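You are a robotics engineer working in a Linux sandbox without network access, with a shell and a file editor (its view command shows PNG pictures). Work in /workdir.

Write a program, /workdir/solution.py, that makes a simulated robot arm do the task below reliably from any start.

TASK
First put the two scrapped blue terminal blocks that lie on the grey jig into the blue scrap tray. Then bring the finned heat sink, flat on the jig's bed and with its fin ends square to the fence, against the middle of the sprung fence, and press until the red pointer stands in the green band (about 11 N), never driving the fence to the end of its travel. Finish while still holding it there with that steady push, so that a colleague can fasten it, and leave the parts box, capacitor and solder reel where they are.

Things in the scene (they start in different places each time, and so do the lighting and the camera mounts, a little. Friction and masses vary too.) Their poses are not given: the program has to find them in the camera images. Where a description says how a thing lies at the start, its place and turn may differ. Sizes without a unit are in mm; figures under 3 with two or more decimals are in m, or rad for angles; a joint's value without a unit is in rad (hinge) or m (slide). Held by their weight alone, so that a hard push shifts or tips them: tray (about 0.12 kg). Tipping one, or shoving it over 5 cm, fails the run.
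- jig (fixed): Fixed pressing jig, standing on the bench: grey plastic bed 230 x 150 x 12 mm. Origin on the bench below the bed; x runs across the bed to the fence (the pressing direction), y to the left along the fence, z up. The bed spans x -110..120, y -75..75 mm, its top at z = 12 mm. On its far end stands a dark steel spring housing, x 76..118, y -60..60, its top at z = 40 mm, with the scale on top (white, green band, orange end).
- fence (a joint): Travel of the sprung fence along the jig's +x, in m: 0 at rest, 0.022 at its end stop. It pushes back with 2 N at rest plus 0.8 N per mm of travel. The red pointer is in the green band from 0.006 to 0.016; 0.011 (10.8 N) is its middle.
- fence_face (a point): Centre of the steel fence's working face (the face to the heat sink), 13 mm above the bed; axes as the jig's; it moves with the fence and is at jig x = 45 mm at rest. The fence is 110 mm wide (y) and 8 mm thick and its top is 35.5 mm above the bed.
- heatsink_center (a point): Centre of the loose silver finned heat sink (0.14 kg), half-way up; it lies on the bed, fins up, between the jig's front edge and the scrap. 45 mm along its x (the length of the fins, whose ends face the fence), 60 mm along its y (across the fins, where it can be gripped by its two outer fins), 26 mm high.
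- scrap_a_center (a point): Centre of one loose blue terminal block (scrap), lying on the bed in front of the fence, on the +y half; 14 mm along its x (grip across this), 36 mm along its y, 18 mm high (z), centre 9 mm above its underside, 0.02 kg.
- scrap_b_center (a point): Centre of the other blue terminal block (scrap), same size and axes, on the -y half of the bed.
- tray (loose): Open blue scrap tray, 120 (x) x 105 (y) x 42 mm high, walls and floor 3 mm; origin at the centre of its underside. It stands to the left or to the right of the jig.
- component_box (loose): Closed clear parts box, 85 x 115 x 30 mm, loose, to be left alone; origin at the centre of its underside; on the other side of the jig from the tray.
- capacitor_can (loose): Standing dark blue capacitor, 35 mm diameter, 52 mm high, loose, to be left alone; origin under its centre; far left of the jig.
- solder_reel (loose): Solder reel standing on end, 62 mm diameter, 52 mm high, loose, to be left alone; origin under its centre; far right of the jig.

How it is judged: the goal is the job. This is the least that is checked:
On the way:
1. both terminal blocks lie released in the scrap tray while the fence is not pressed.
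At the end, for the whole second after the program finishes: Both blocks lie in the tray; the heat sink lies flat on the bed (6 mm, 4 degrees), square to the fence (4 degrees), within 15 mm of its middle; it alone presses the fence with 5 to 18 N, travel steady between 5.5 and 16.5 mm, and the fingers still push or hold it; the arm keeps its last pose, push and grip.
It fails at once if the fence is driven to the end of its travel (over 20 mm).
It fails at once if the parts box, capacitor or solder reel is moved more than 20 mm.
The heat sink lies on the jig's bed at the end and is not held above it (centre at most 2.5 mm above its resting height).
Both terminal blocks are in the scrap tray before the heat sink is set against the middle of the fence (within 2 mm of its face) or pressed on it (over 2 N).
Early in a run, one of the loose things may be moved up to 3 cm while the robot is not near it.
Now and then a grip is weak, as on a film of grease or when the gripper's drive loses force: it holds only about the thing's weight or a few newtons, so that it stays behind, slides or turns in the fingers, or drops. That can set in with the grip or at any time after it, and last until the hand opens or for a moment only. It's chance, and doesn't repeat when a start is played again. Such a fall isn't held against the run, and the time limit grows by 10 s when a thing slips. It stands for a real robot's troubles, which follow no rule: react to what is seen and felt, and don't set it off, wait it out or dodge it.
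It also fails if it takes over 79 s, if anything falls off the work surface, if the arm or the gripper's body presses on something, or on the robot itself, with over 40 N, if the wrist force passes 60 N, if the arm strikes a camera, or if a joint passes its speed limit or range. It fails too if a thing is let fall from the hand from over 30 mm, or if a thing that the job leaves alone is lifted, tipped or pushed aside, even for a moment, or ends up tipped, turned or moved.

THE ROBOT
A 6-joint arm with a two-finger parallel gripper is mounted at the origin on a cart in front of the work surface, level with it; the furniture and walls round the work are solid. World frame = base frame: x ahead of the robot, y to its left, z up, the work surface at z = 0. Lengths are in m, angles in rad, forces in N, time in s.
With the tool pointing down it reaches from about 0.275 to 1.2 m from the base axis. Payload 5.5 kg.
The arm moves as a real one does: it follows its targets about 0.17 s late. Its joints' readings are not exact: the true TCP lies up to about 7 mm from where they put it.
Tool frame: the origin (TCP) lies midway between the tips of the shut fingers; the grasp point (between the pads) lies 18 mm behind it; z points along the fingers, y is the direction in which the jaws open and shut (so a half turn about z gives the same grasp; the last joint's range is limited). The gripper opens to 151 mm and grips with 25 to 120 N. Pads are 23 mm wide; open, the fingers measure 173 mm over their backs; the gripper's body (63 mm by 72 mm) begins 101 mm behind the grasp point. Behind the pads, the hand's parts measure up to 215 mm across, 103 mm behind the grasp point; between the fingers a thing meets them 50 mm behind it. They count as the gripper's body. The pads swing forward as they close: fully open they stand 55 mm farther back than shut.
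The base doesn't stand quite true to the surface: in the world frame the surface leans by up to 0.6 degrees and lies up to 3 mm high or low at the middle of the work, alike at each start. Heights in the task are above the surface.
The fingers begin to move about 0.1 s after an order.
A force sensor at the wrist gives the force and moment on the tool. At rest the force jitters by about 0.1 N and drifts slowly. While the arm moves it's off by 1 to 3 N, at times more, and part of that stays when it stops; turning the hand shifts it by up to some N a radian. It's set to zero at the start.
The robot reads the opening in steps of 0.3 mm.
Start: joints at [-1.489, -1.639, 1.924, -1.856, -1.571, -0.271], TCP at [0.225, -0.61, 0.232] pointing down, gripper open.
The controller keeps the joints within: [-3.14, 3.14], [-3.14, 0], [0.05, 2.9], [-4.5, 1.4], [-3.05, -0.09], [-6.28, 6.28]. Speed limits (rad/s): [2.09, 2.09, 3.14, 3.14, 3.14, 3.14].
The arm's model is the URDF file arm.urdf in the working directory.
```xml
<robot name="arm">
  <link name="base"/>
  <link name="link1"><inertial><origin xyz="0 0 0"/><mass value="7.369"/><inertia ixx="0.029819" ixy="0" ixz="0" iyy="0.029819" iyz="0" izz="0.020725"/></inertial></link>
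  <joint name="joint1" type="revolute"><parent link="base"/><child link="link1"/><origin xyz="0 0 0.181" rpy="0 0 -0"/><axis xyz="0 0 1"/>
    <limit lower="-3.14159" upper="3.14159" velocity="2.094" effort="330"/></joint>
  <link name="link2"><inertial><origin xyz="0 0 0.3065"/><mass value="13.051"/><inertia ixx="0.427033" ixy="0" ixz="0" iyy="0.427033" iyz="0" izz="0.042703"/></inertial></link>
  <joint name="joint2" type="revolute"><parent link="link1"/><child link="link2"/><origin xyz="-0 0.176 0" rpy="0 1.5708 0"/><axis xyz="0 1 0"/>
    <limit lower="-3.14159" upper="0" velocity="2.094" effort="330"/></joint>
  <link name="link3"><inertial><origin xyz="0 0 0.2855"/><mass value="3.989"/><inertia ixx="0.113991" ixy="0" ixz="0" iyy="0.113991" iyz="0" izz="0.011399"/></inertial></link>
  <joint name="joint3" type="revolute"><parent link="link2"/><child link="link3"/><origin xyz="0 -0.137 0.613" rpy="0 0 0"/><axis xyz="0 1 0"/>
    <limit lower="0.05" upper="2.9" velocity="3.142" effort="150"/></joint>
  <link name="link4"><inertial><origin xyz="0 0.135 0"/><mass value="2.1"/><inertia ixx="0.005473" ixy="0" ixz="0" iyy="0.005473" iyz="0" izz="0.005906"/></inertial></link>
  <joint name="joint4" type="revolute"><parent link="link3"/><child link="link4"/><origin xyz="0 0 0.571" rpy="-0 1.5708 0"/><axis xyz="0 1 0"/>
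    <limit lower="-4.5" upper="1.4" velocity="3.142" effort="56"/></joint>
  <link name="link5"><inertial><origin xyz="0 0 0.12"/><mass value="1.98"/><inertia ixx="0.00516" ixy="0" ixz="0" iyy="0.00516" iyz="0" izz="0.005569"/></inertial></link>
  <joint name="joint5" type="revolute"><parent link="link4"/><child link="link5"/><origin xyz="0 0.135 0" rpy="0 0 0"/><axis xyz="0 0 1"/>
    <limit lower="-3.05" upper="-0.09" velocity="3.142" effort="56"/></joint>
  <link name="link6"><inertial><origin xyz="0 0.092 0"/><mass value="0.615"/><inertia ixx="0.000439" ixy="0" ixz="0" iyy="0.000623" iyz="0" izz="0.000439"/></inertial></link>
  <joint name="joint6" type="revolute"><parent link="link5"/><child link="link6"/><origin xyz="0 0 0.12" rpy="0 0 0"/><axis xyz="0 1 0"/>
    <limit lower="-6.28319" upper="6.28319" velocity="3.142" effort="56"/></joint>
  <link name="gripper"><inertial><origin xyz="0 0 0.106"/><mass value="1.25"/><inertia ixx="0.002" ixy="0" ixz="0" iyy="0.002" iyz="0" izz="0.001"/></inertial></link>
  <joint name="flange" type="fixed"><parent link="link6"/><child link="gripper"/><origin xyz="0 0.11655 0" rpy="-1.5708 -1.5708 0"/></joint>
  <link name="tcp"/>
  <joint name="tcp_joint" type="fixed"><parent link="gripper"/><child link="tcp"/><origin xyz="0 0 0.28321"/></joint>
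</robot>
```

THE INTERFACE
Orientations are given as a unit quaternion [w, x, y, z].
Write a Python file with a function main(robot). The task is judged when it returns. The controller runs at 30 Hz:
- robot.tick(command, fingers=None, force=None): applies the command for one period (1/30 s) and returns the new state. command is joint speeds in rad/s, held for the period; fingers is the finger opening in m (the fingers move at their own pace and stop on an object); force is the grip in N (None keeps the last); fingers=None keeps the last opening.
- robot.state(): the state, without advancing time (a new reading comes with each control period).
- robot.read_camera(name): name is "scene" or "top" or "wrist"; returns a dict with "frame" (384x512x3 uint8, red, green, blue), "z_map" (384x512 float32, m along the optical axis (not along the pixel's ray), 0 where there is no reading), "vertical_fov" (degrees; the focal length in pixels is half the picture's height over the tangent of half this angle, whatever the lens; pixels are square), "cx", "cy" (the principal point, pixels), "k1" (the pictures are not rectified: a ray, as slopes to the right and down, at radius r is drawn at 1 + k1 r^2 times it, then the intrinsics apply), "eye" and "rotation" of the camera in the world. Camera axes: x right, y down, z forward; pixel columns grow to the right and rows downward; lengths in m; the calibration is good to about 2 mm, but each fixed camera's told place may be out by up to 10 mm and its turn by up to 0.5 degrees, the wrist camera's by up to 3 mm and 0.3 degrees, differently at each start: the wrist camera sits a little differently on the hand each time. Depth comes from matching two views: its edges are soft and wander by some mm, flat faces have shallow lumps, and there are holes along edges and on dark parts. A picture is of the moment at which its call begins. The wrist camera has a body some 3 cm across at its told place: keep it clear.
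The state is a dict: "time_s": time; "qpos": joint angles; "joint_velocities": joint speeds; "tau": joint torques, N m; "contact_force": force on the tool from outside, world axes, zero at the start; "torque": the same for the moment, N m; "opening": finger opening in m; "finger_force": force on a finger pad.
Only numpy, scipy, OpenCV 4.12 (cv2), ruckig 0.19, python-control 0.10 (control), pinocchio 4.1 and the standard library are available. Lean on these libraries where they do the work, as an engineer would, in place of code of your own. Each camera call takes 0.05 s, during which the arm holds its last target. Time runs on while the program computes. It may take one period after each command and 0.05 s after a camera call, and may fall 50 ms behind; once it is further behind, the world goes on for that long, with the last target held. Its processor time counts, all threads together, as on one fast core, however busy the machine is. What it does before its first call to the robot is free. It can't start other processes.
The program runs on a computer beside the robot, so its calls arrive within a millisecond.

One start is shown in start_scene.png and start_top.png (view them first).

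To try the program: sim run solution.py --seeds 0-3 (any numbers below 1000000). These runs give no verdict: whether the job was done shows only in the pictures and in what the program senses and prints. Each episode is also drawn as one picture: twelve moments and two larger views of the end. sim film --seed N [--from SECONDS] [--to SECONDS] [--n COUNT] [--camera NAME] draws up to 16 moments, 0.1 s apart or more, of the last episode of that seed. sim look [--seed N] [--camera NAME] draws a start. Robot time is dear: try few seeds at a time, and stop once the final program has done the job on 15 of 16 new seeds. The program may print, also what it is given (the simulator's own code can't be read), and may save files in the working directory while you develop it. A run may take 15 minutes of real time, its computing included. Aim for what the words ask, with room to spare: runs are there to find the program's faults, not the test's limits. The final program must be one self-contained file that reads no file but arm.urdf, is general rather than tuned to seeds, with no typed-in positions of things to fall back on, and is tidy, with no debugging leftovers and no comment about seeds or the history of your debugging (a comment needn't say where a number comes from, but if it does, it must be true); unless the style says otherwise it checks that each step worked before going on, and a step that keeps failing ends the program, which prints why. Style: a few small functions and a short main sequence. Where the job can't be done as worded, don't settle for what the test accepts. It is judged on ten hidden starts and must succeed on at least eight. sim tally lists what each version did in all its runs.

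View /workdir/start_scene.png

View /workdir/start_top.png

```bash
cd /workdir; ls -la; sim --help; sim run --help; sim look --help; sim film --help; nproc; python3 -V
```

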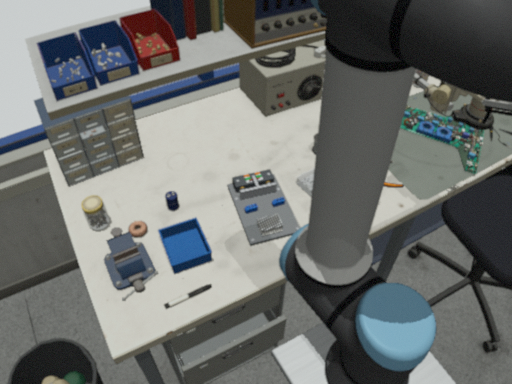

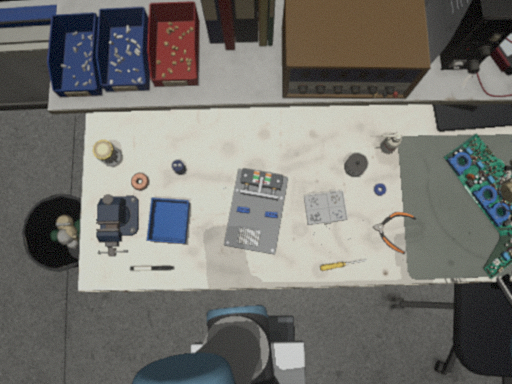

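```text
total 656
drwxr-xr-x  3 agent agent   4096 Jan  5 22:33 .
drwxr-xr-x 23 root  root    4096 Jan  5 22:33 ..
-rw-r--r--  1 agent agent   2863 Jan  1  1970 arm.urdf
drwxr-xr-x  2 agent agent   4096 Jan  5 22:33 pics
-rw-r--r--  1 agent agent 317632 Jan  1  1970 start_scene.png
-rw-r--r--  1 agent agent 335837 Jan  1  1970 start_top.png
usage: sim [-h] {run,look,film,tally} ...

positional arguments:
  {run,look,film,tally}

options:
  -h, --help            show this help message and exit
usage: sim run [-h] [--seeds SEEDS] [--film] program

positional arguments:
  program

options:
  -h, --help     show this help message and exit
  --seeds SEEDS
  --film
usage: sim look [-h] [--seed SEED] [--camera CAMERA]

options:
  -h, --help       show this help message and exit
  --seed SEED
  --camera CAMERA
usage: sim film [-h] [--seed SEED] [--from START] [--to STOP] [--n N]
                [--camera CAMERA]

options:
  -h, --help       show this help message and exit
  --seed SEED
  --from START
  --to STOP
  --n N
  --camera CAMERA
4
Python 3.13.15
```

```bash
cd /workdir; for s in 1 2 3 4; do sim look --seed $s --camera top; done; sim look --seed 1 --camera wrist; ls pics; python3 -c "import matplotlib; print('mpl')"; pip list 2>/dev/null
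```

```bash
cd /workdir; mkdir -p d; cat > p0.py <<'E'
import numpy as np, pickle, pinocchio as pin
np.set_printoptions(precision=4,suppress=True)
def main(robot):
    s=robot.state(); print(s)
    m=pin.buildModelFromUrdf('arm.urdf');d=m.createData()
    pin.framesForwardKinematics(m,d,np.array(s['qpos']));T=d.oMf[m.getFrameId('tcp')]
    print(T)
    o={}
    for c in ['top','scene','wrist']:
        o[c]=robot.read_camera(c); print(c,{k:v for k,v in o[c].items() if k not in('frame','z_map')})
    pickle.dump(o,open('d/start.pkl','wb'))
E
sim run p0.py --seeds 0
```

```text
picture: /workdir/pics/look_1.png
picture: /workdir/pics/look_2.png
picture: /workdir/pics/look_3.png
picture: /workdir/pics/look_4.png
picture: /workdir/pics/look_5.png
look_1.png
look_2.png
look_3.png
look_4.png
look_5.png
mpl
```

```text
seed 0: ran (1.45 s)
  peaks (forces smoothed over 0.04 s; joint_speed as a share of its limit): {'wrist_N': 0.04, 'joint_speed': 0.0}
  printed:
    {'time_s': 0.0, 'qpos': array([-1.489 , -1.6387,  1.9242, -1.8563, -1.5708, -0.271 ]), 'joint_velocities': array([ 0.0006, -0.0002, -0.0013, -0.0006, -0.0009,  0.    ]), 'tau': array([  0.5271, -41.2267, -46.9723,  -4.5159,   0.0336,   0.0149]), 'contact_force': array([0., 0., 0.]), 'torque': array([-0.    , -0.0006,  0.0004]), 'finger_force': 0.0, 'opening': 0.15092}
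      R =
        0.345528    -0.938408 -5.74834e-06
       -0.938408    -0.345528  4.30104e-06
    -6.02234e-06  3.90816e-06           -1
      p =  0.224587 -0.609982  0.232009
    
    top {'vertical_fov': 45.0631995329278, 'cx': 253.74229674070472, 'cy': 192.73786165533872, 'k1': -0.09046198829280805, 'eye': array([ 0.3678, -0.0043,  1.3489]), 'rotation': array([-0.0523,  0.7051, -0.7048,  0.0581])}
    scene {'vertical_fov': 47.46313362506743, 'cx': 255.2258493205165, 'cy': 190.38987568117298, 'k1': -0.14751009872364204, 'eye': array([-0.1528,  0.3886,  0.9685]), 'rotation': array([ 0.1733, -0.4438,  0.8234, -0.3082])}
    wrist {'vertical_fov': 56.15345228328714, 'cx': 249.5147247812835, 'cy': 193.2644502571762, 'k1': -0.10095984040930113, 'eye': array([ 0.2474, -0.687 ,  0.4551]), 'rotation': array([-0.0266, -0.1742,  0.973 ,  0.1492])}
1 run
```

```bash
cd /workdir; python3 -c "
import cv2,numpy as np
a=[cv2.imread(f'pics/look_{i}.png') for i in range(1,6)];print([x.shape for x in a])
cv2.imwrite('d/m.png',np.vstack([np.hstack(a[:2]),np.hstack(a[2:4])]))
import pickle
from scipy.spatial.transform import Rotation as R
o=pickle.load(open('d/start.pkl','rb'))
Rt=np.array([[.345528,-.938408,0],[-.938408,-.345528,0],[0,0,-1]]);p=np.array([0.224587,-0.609982,0.232009])
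w=o['wrist'];print(Rt.T@(w['eye']-p));print(Rt.T@R.from_quat(w['rotation'],scalar_first=True).as_matrix())
import matplotlib.pyplot as plt
f,ax=plt.subplots(1,2,figsize=(18,8));ax[0].imshow(o['top']['frame'][100:300,120:400]);ax[1].imshow(o['top']['z_map'][100:300,120:400],vmin=1.28,vmax=1.40);plt.tight_layout();plt.savefig('d/z.png')
"
```

View /workdir/d/m.png

View /workdir/d/z.png

View /workdir/pics/look_5.png

```text
[(384, 512, 3), (384, 512, 3), (384, 512, 3), (384, 512, 3), (384, 512, 3)]
[ 0.08020595  0.0051886  -0.22310267]
[[ 1.46154313e-03 -9.54076087e-01 -2.99559439e-01]
 [ 9.99998506e-01  1.44249008e-03  2.84737006e-04]
 [ 1.60450881e-04 -2.99559655e-01  9.54077558e-01]]
```

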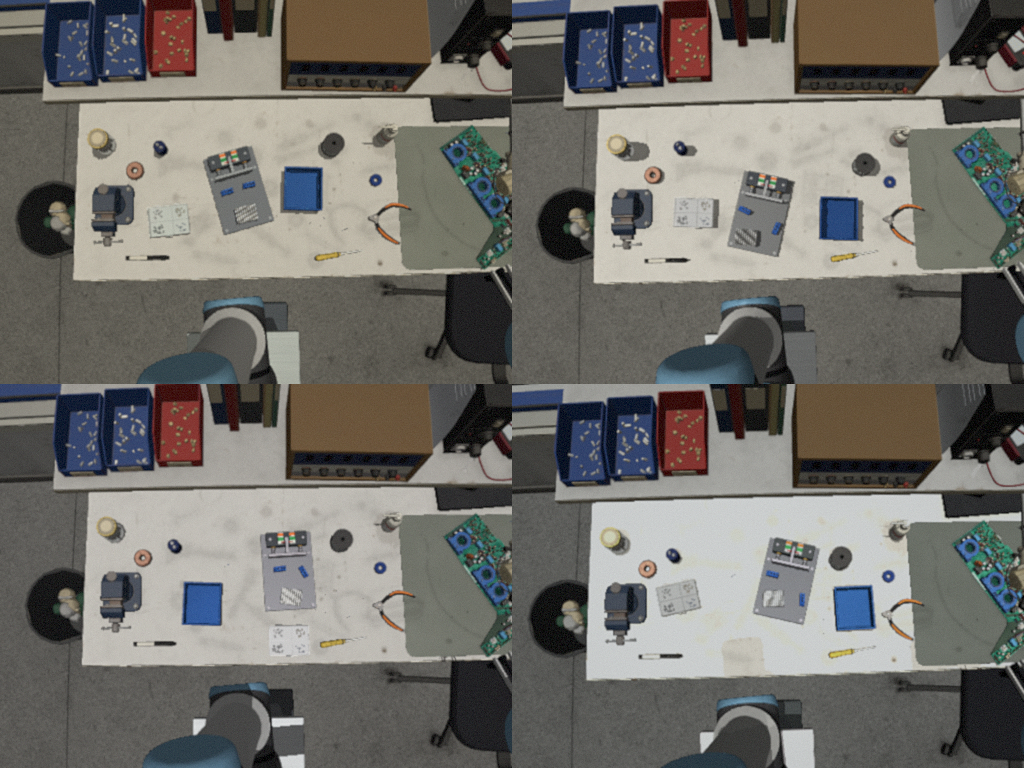

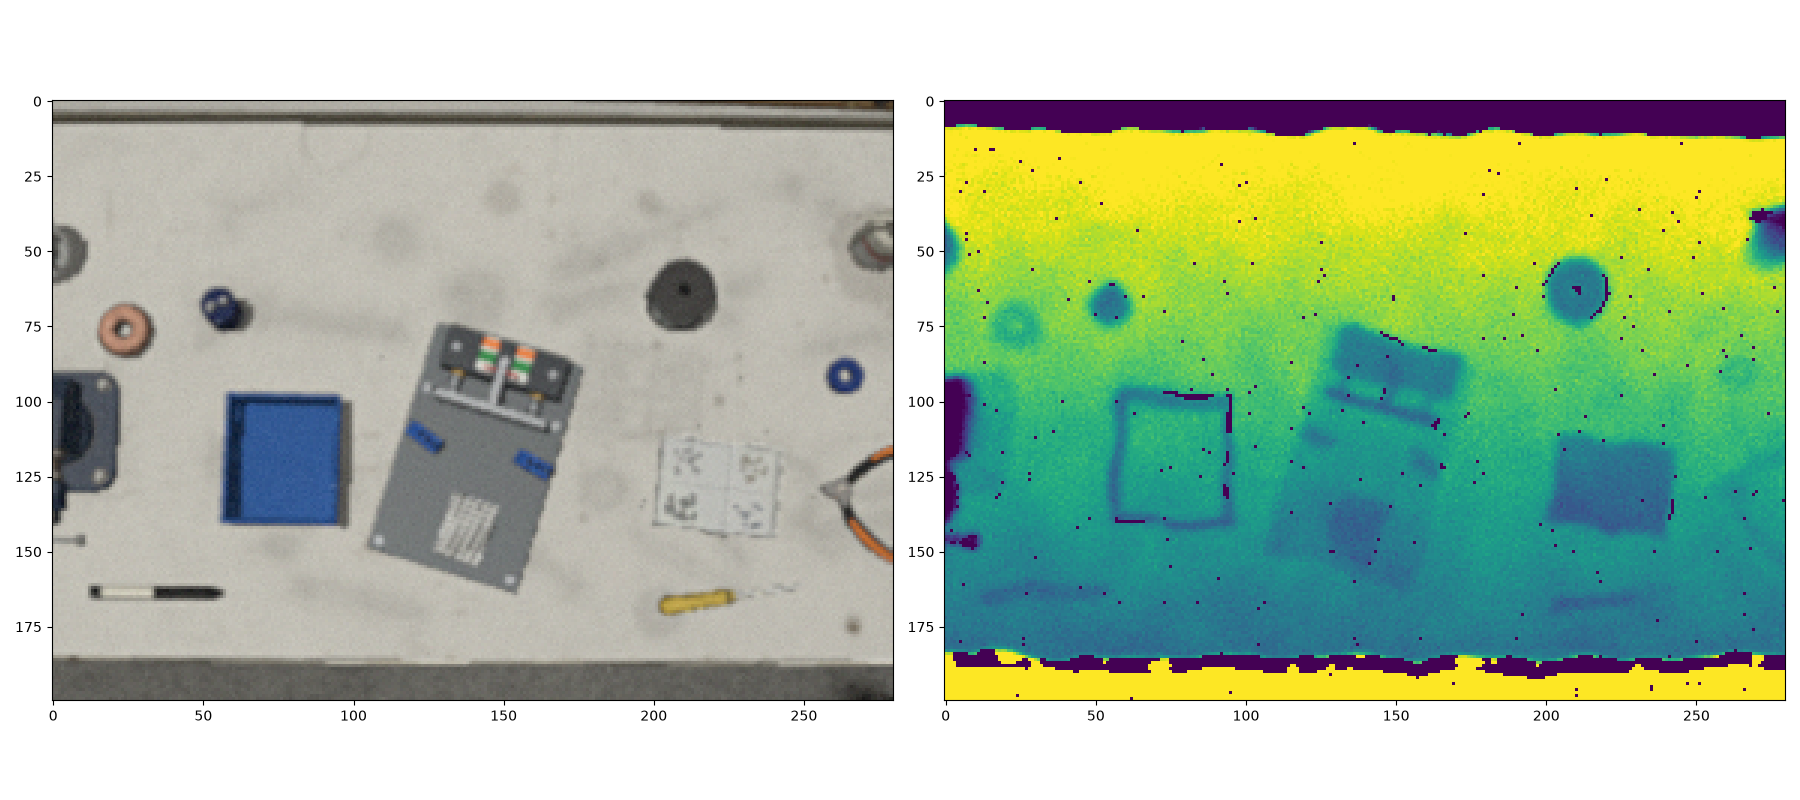

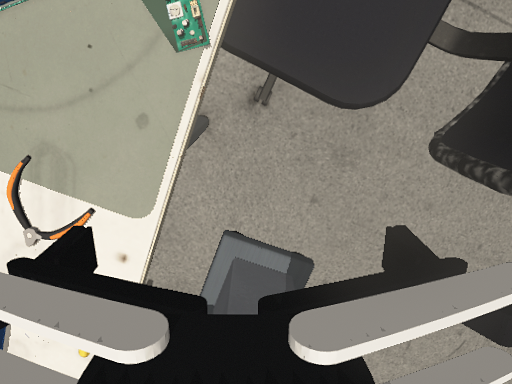

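```bash
cd /workdir; cat > u.py <<'E'
import numpy as np, cv2, pickle
from scipy.spatial.transform import Rotation as R
import matplotlib.pyplot as plt
np.set_printoptions(precision=4,suppress=True)
def cloud(c):
    f=192/np.tan(np.radians(c['vertical_fov'])/2)
    v,u=np.mgrid[:384,:512];d=np.dstack([(u-c['cx'])/f,(v-c['cy'])/f]);r=d.copy()
    for _ in range(8): r=d/(1+c['k1']*(r**2).sum(2,keepdims=True))
    P=np.dstack([r,np.ones((384,512))])*c['z_map'][...,None]
    P=P@R.from_quat(c['rotation'],scalar_first=True).as_matrix().T+c['eye']
    P[c['z_map']==0]=np.nan
    return P
E
python3 -c "
from u import *
o=pickle.load(open('d/start.pkl','rb'))
f,ax=plt.subplots(1,2,figsize=(18,9))
P=np.vstack([cloud(o[k]).reshape(-1,3) for k in ['top']]);P=P[P[:,2]>-.05];P=P[np.argsort(P[:,2])]
plt.colorbar(ax[0].scatter(-P[:,1],P[:,0],c=P[:,2],s=2,vmax=.6,cmap='turbo'));ax[0].axis('equal');ax[0].grid()
P=np.vstack([cloud(o[k]).reshape(-1,3) for k in ['top','scene']]);Q=P[(abs(P[:,1])<.5)&(P[:,2]>-.05)];ax[1].plot(Q[:,0],Q[:,2],',');ax[1].grid()
plt.tight_layout();plt.savefig('d/z.png')"
```

View /workdir/d/z.png

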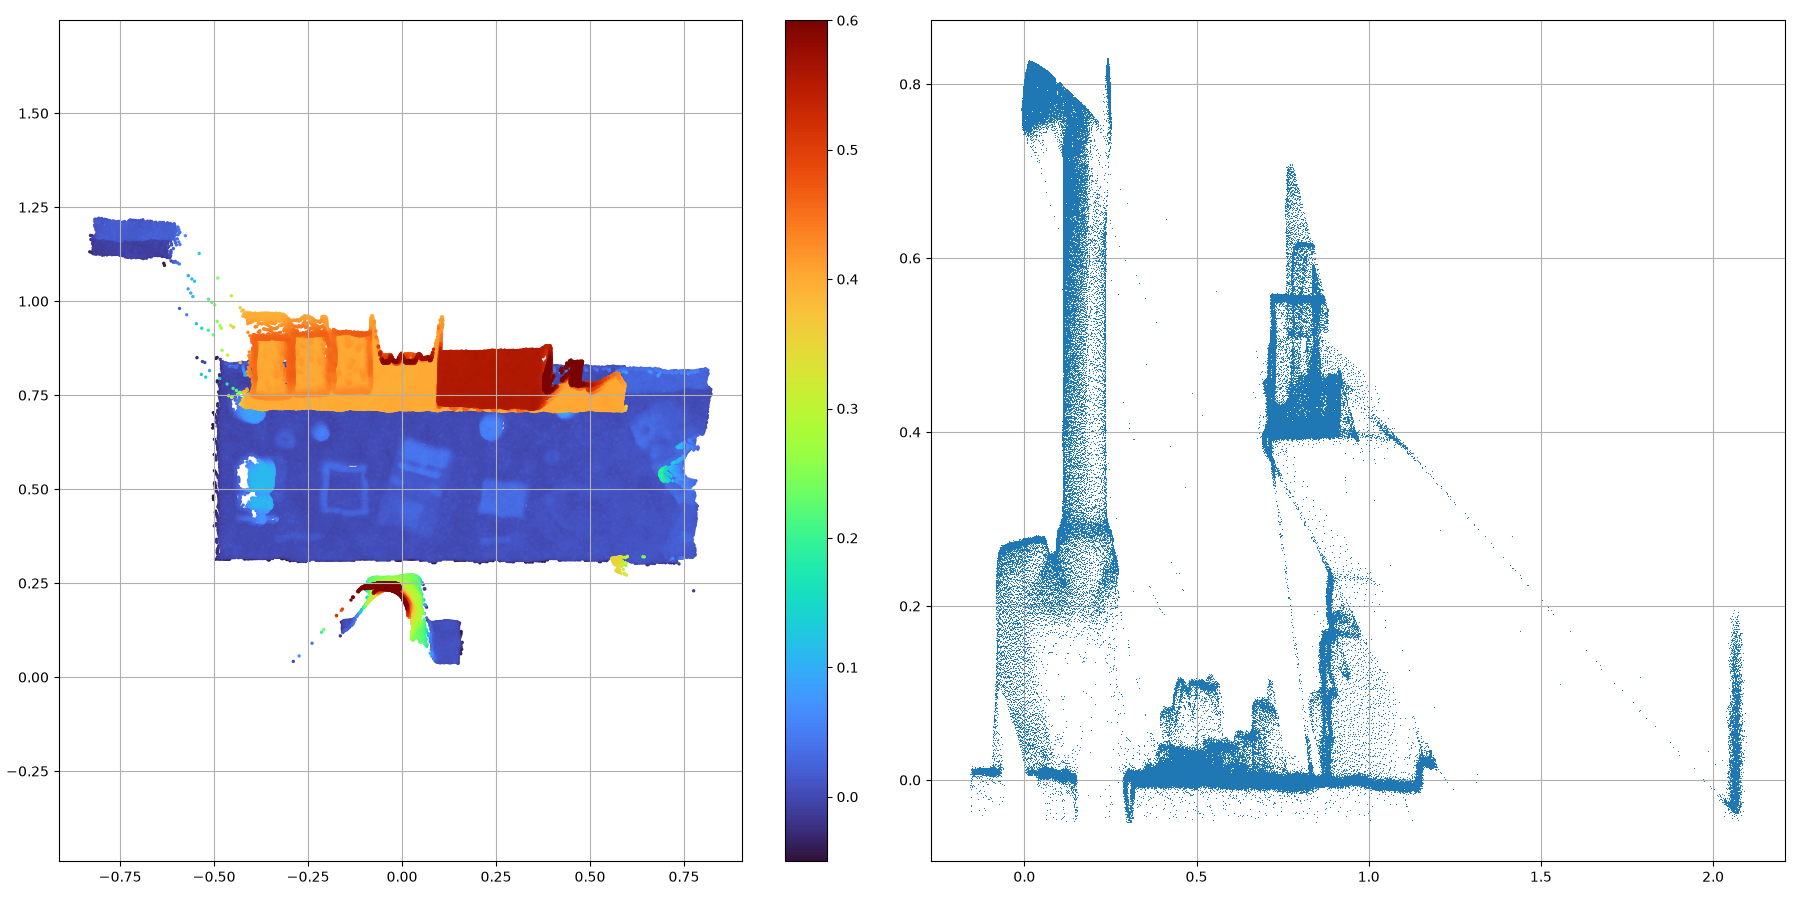

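```bash
cd /workdir; cat > p1.py <<'E'
import numpy as np, pickle, pinocchio as pin, cv2, ruckig
from scipy.spatial.transform import Rotation
np.set_printoptions(precision=4,suppress=True)
DT=1/30
MODEL=pin.buildModelFromUrdf('arm.urdf');DATA=MODEL.createData();TCP=MODEL.getFrameId('tcp')
def fk(q):
    pin.framesForwardKinematics(MODEL,DATA,q);return DATA.oMf[TCP].copy()
def ik(pose,q):
    c,s=np.cos(pose[3]),np.sin(pose[3])
    goal=pin.SE3(np.array([[c,s,0],[s,-c,0],[0,0,-1.]]),np.array(pose[:3]))
    for _ in range(3):
        e=pin.log6(fk(q).actInv(goal)).vector
        q=q+np.linalg.solve(pin.computeFrameJacobian(MODEL,DATA,q,TCP),e)
    return q
class Arm:
    def __init__(s,r):
        s.r=r;s.st=r.state();s.q=np.array(s.st['qpos']);T=fk(s.q);s.pose=np.r_[T.translation,np.arctan2(T.rotation[1,0],T.rotation[0,0])];s.log=[]
    def step(s,pose,**k):
        q=ik(pose,s.q);s.st=s.r.tick((q-s.q)/DT,**k);s.q=q;s.pose=np.array(pose);s.log.append((s.st,s.pose,q))
    def wait(s,t,**k):
        for _ in range(round(t/DT)):s.step(s.pose,**k)
    def move(s,goal,v=.35):
        i=ruckig.InputParameter(4);i.current_position=list(s.pose);i.target_position=list(goal)
        i.max_velocity=[v]*3+[1.5];i.max_acceleration=[1.]*3+[4];i.max_jerk=[6]*3+[25];i.synchronization=ruckig.Synchronization.Phase
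        t=ruckig.Trajectory(4);ruckig.Ruckig(4).calculate(i,t)
        for k in np.arange(DT,t.duration+DT,DT):s.step(t.at_time(min(k,t.duration))[0])
def cloud(c):
    f=192/np.tan(np.radians(c['vertical_fov'])/2)
    v,u=np.mgrid[:384,:512];d=np.dstack([(u-c['cx'])/f,(v-c['cy'])/f]);r=d.copy()
    for _ in range(8): r=d/(1+c['k1']*(r**2).sum(2,keepdims=True))
    P=np.dstack([r,np.ones((384,512))])*c['z_map'][...,None]
    P=P@Rotation.from_quat(c['rotation'],scalar_first=True).as_matrix().T+c['eye']
    P[c['z_map']==0]=np.nan
    return P
def main(robot):
    a=Arm(robot);o={}
    def snap(n,c='wrist'):
        o[n]=robot.read_camera(c);o[n]['st']=a.st;o[n]['T']=fk(np.array(a.st['qpos'])).homogeneous
    snap('top','top');P=cloud(o['top'])
    m=(P[...,2]>-.02)&(P[...,2]<.06)&(abs(P[...,1])<.33)&(P[...,0]>.33)&(P[...,0]<.75)
    g=o['top']['frame'].mean(2);m&=g<.8*np.median(g[m])
    n,l,s,_=cv2.connectedComponentsWithStats(m.astype('u1'));k=1+s[1:,4].argmax()
    (x,y),wh,an=cv2.minAreaRect(P[l==k][:,:2].astype('f4'));yaw=np.radians((an+45)%90-45);print(x,y,wh,yaw)
    u=np.array([np.cos(yaw),np.sin(yaw)]);c=np.array([x,y])
    a.move([*(c-.04*u),.16,yaw]);a.wait(.4);snap('hi');snap('top2','top');snap('scene','scene')
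    a.move([*(c-.04*u),.07,yaw]);a.wait(.4);snap('lo')
    a.move([*(c-.04*u),.07,yaw+1.5]);a.wait(.4);snap('lo+')
    a.move([*(c-.04*u),.07,yaw-1.5]);a.wait(.4);snap('lo-')
    a.move([*(c-.04*u),.07,yaw]);a.wait(.4)
    for w in [100,80,60,35,14,0]:
        a.wait(.9,fingers=w/1000);snap(f'w{w}')
    o['log']=a.log
    pickle.dump(o,open('d/c_%d.pkl'%(o['top']['cx']*1000),'wb'))
E
sim run p1.py --seeds 2-4; ls d
```

```text
seed 2: ran (18.12 s)
  peaks (forces smoothed over 0.04 s; joint_speed as a share of its limit): {'wrist_N': 1.83, 'joint_speed': 0.48}
  printed:
    0.5045633912086487 -0.010667525231838226 (0.15594430267810822, 0.23335354030132294) -0.24556023042017325
seed 3: ran (17.75 s)
  peaks (forces smoothed over 0.04 s; joint_speed as a share of its limit): {'wrist_N': 2.09, 'joint_speed': 0.48}
  printed:
    0.6010580062866211 -0.13048188388347626 (0.19420364499092102, 0.15314750373363495) 0.04846787984732845
seed 4: ran (17.88 s)
  peaks (forces smoothed over 0.04 s; joint_speed as a share of its limit): {'wrist_N': 1.97, 'joint_speed': 0.48}
  printed:
    0.5691758990287781 -0.09611847251653671 (0.151681587100029, 0.23759353160858154) -0.25903968711955483
seed 2 drawn, picture: /workdir/pics/film_4_2.png
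seed 3 drawn, picture: /workdir/pics/film_4_3.png
seed 4 drawn, picture: /workdir/pics/film_4_4.png
3 run
c_253742.pkl
m.png
start.pkl
z.png
```

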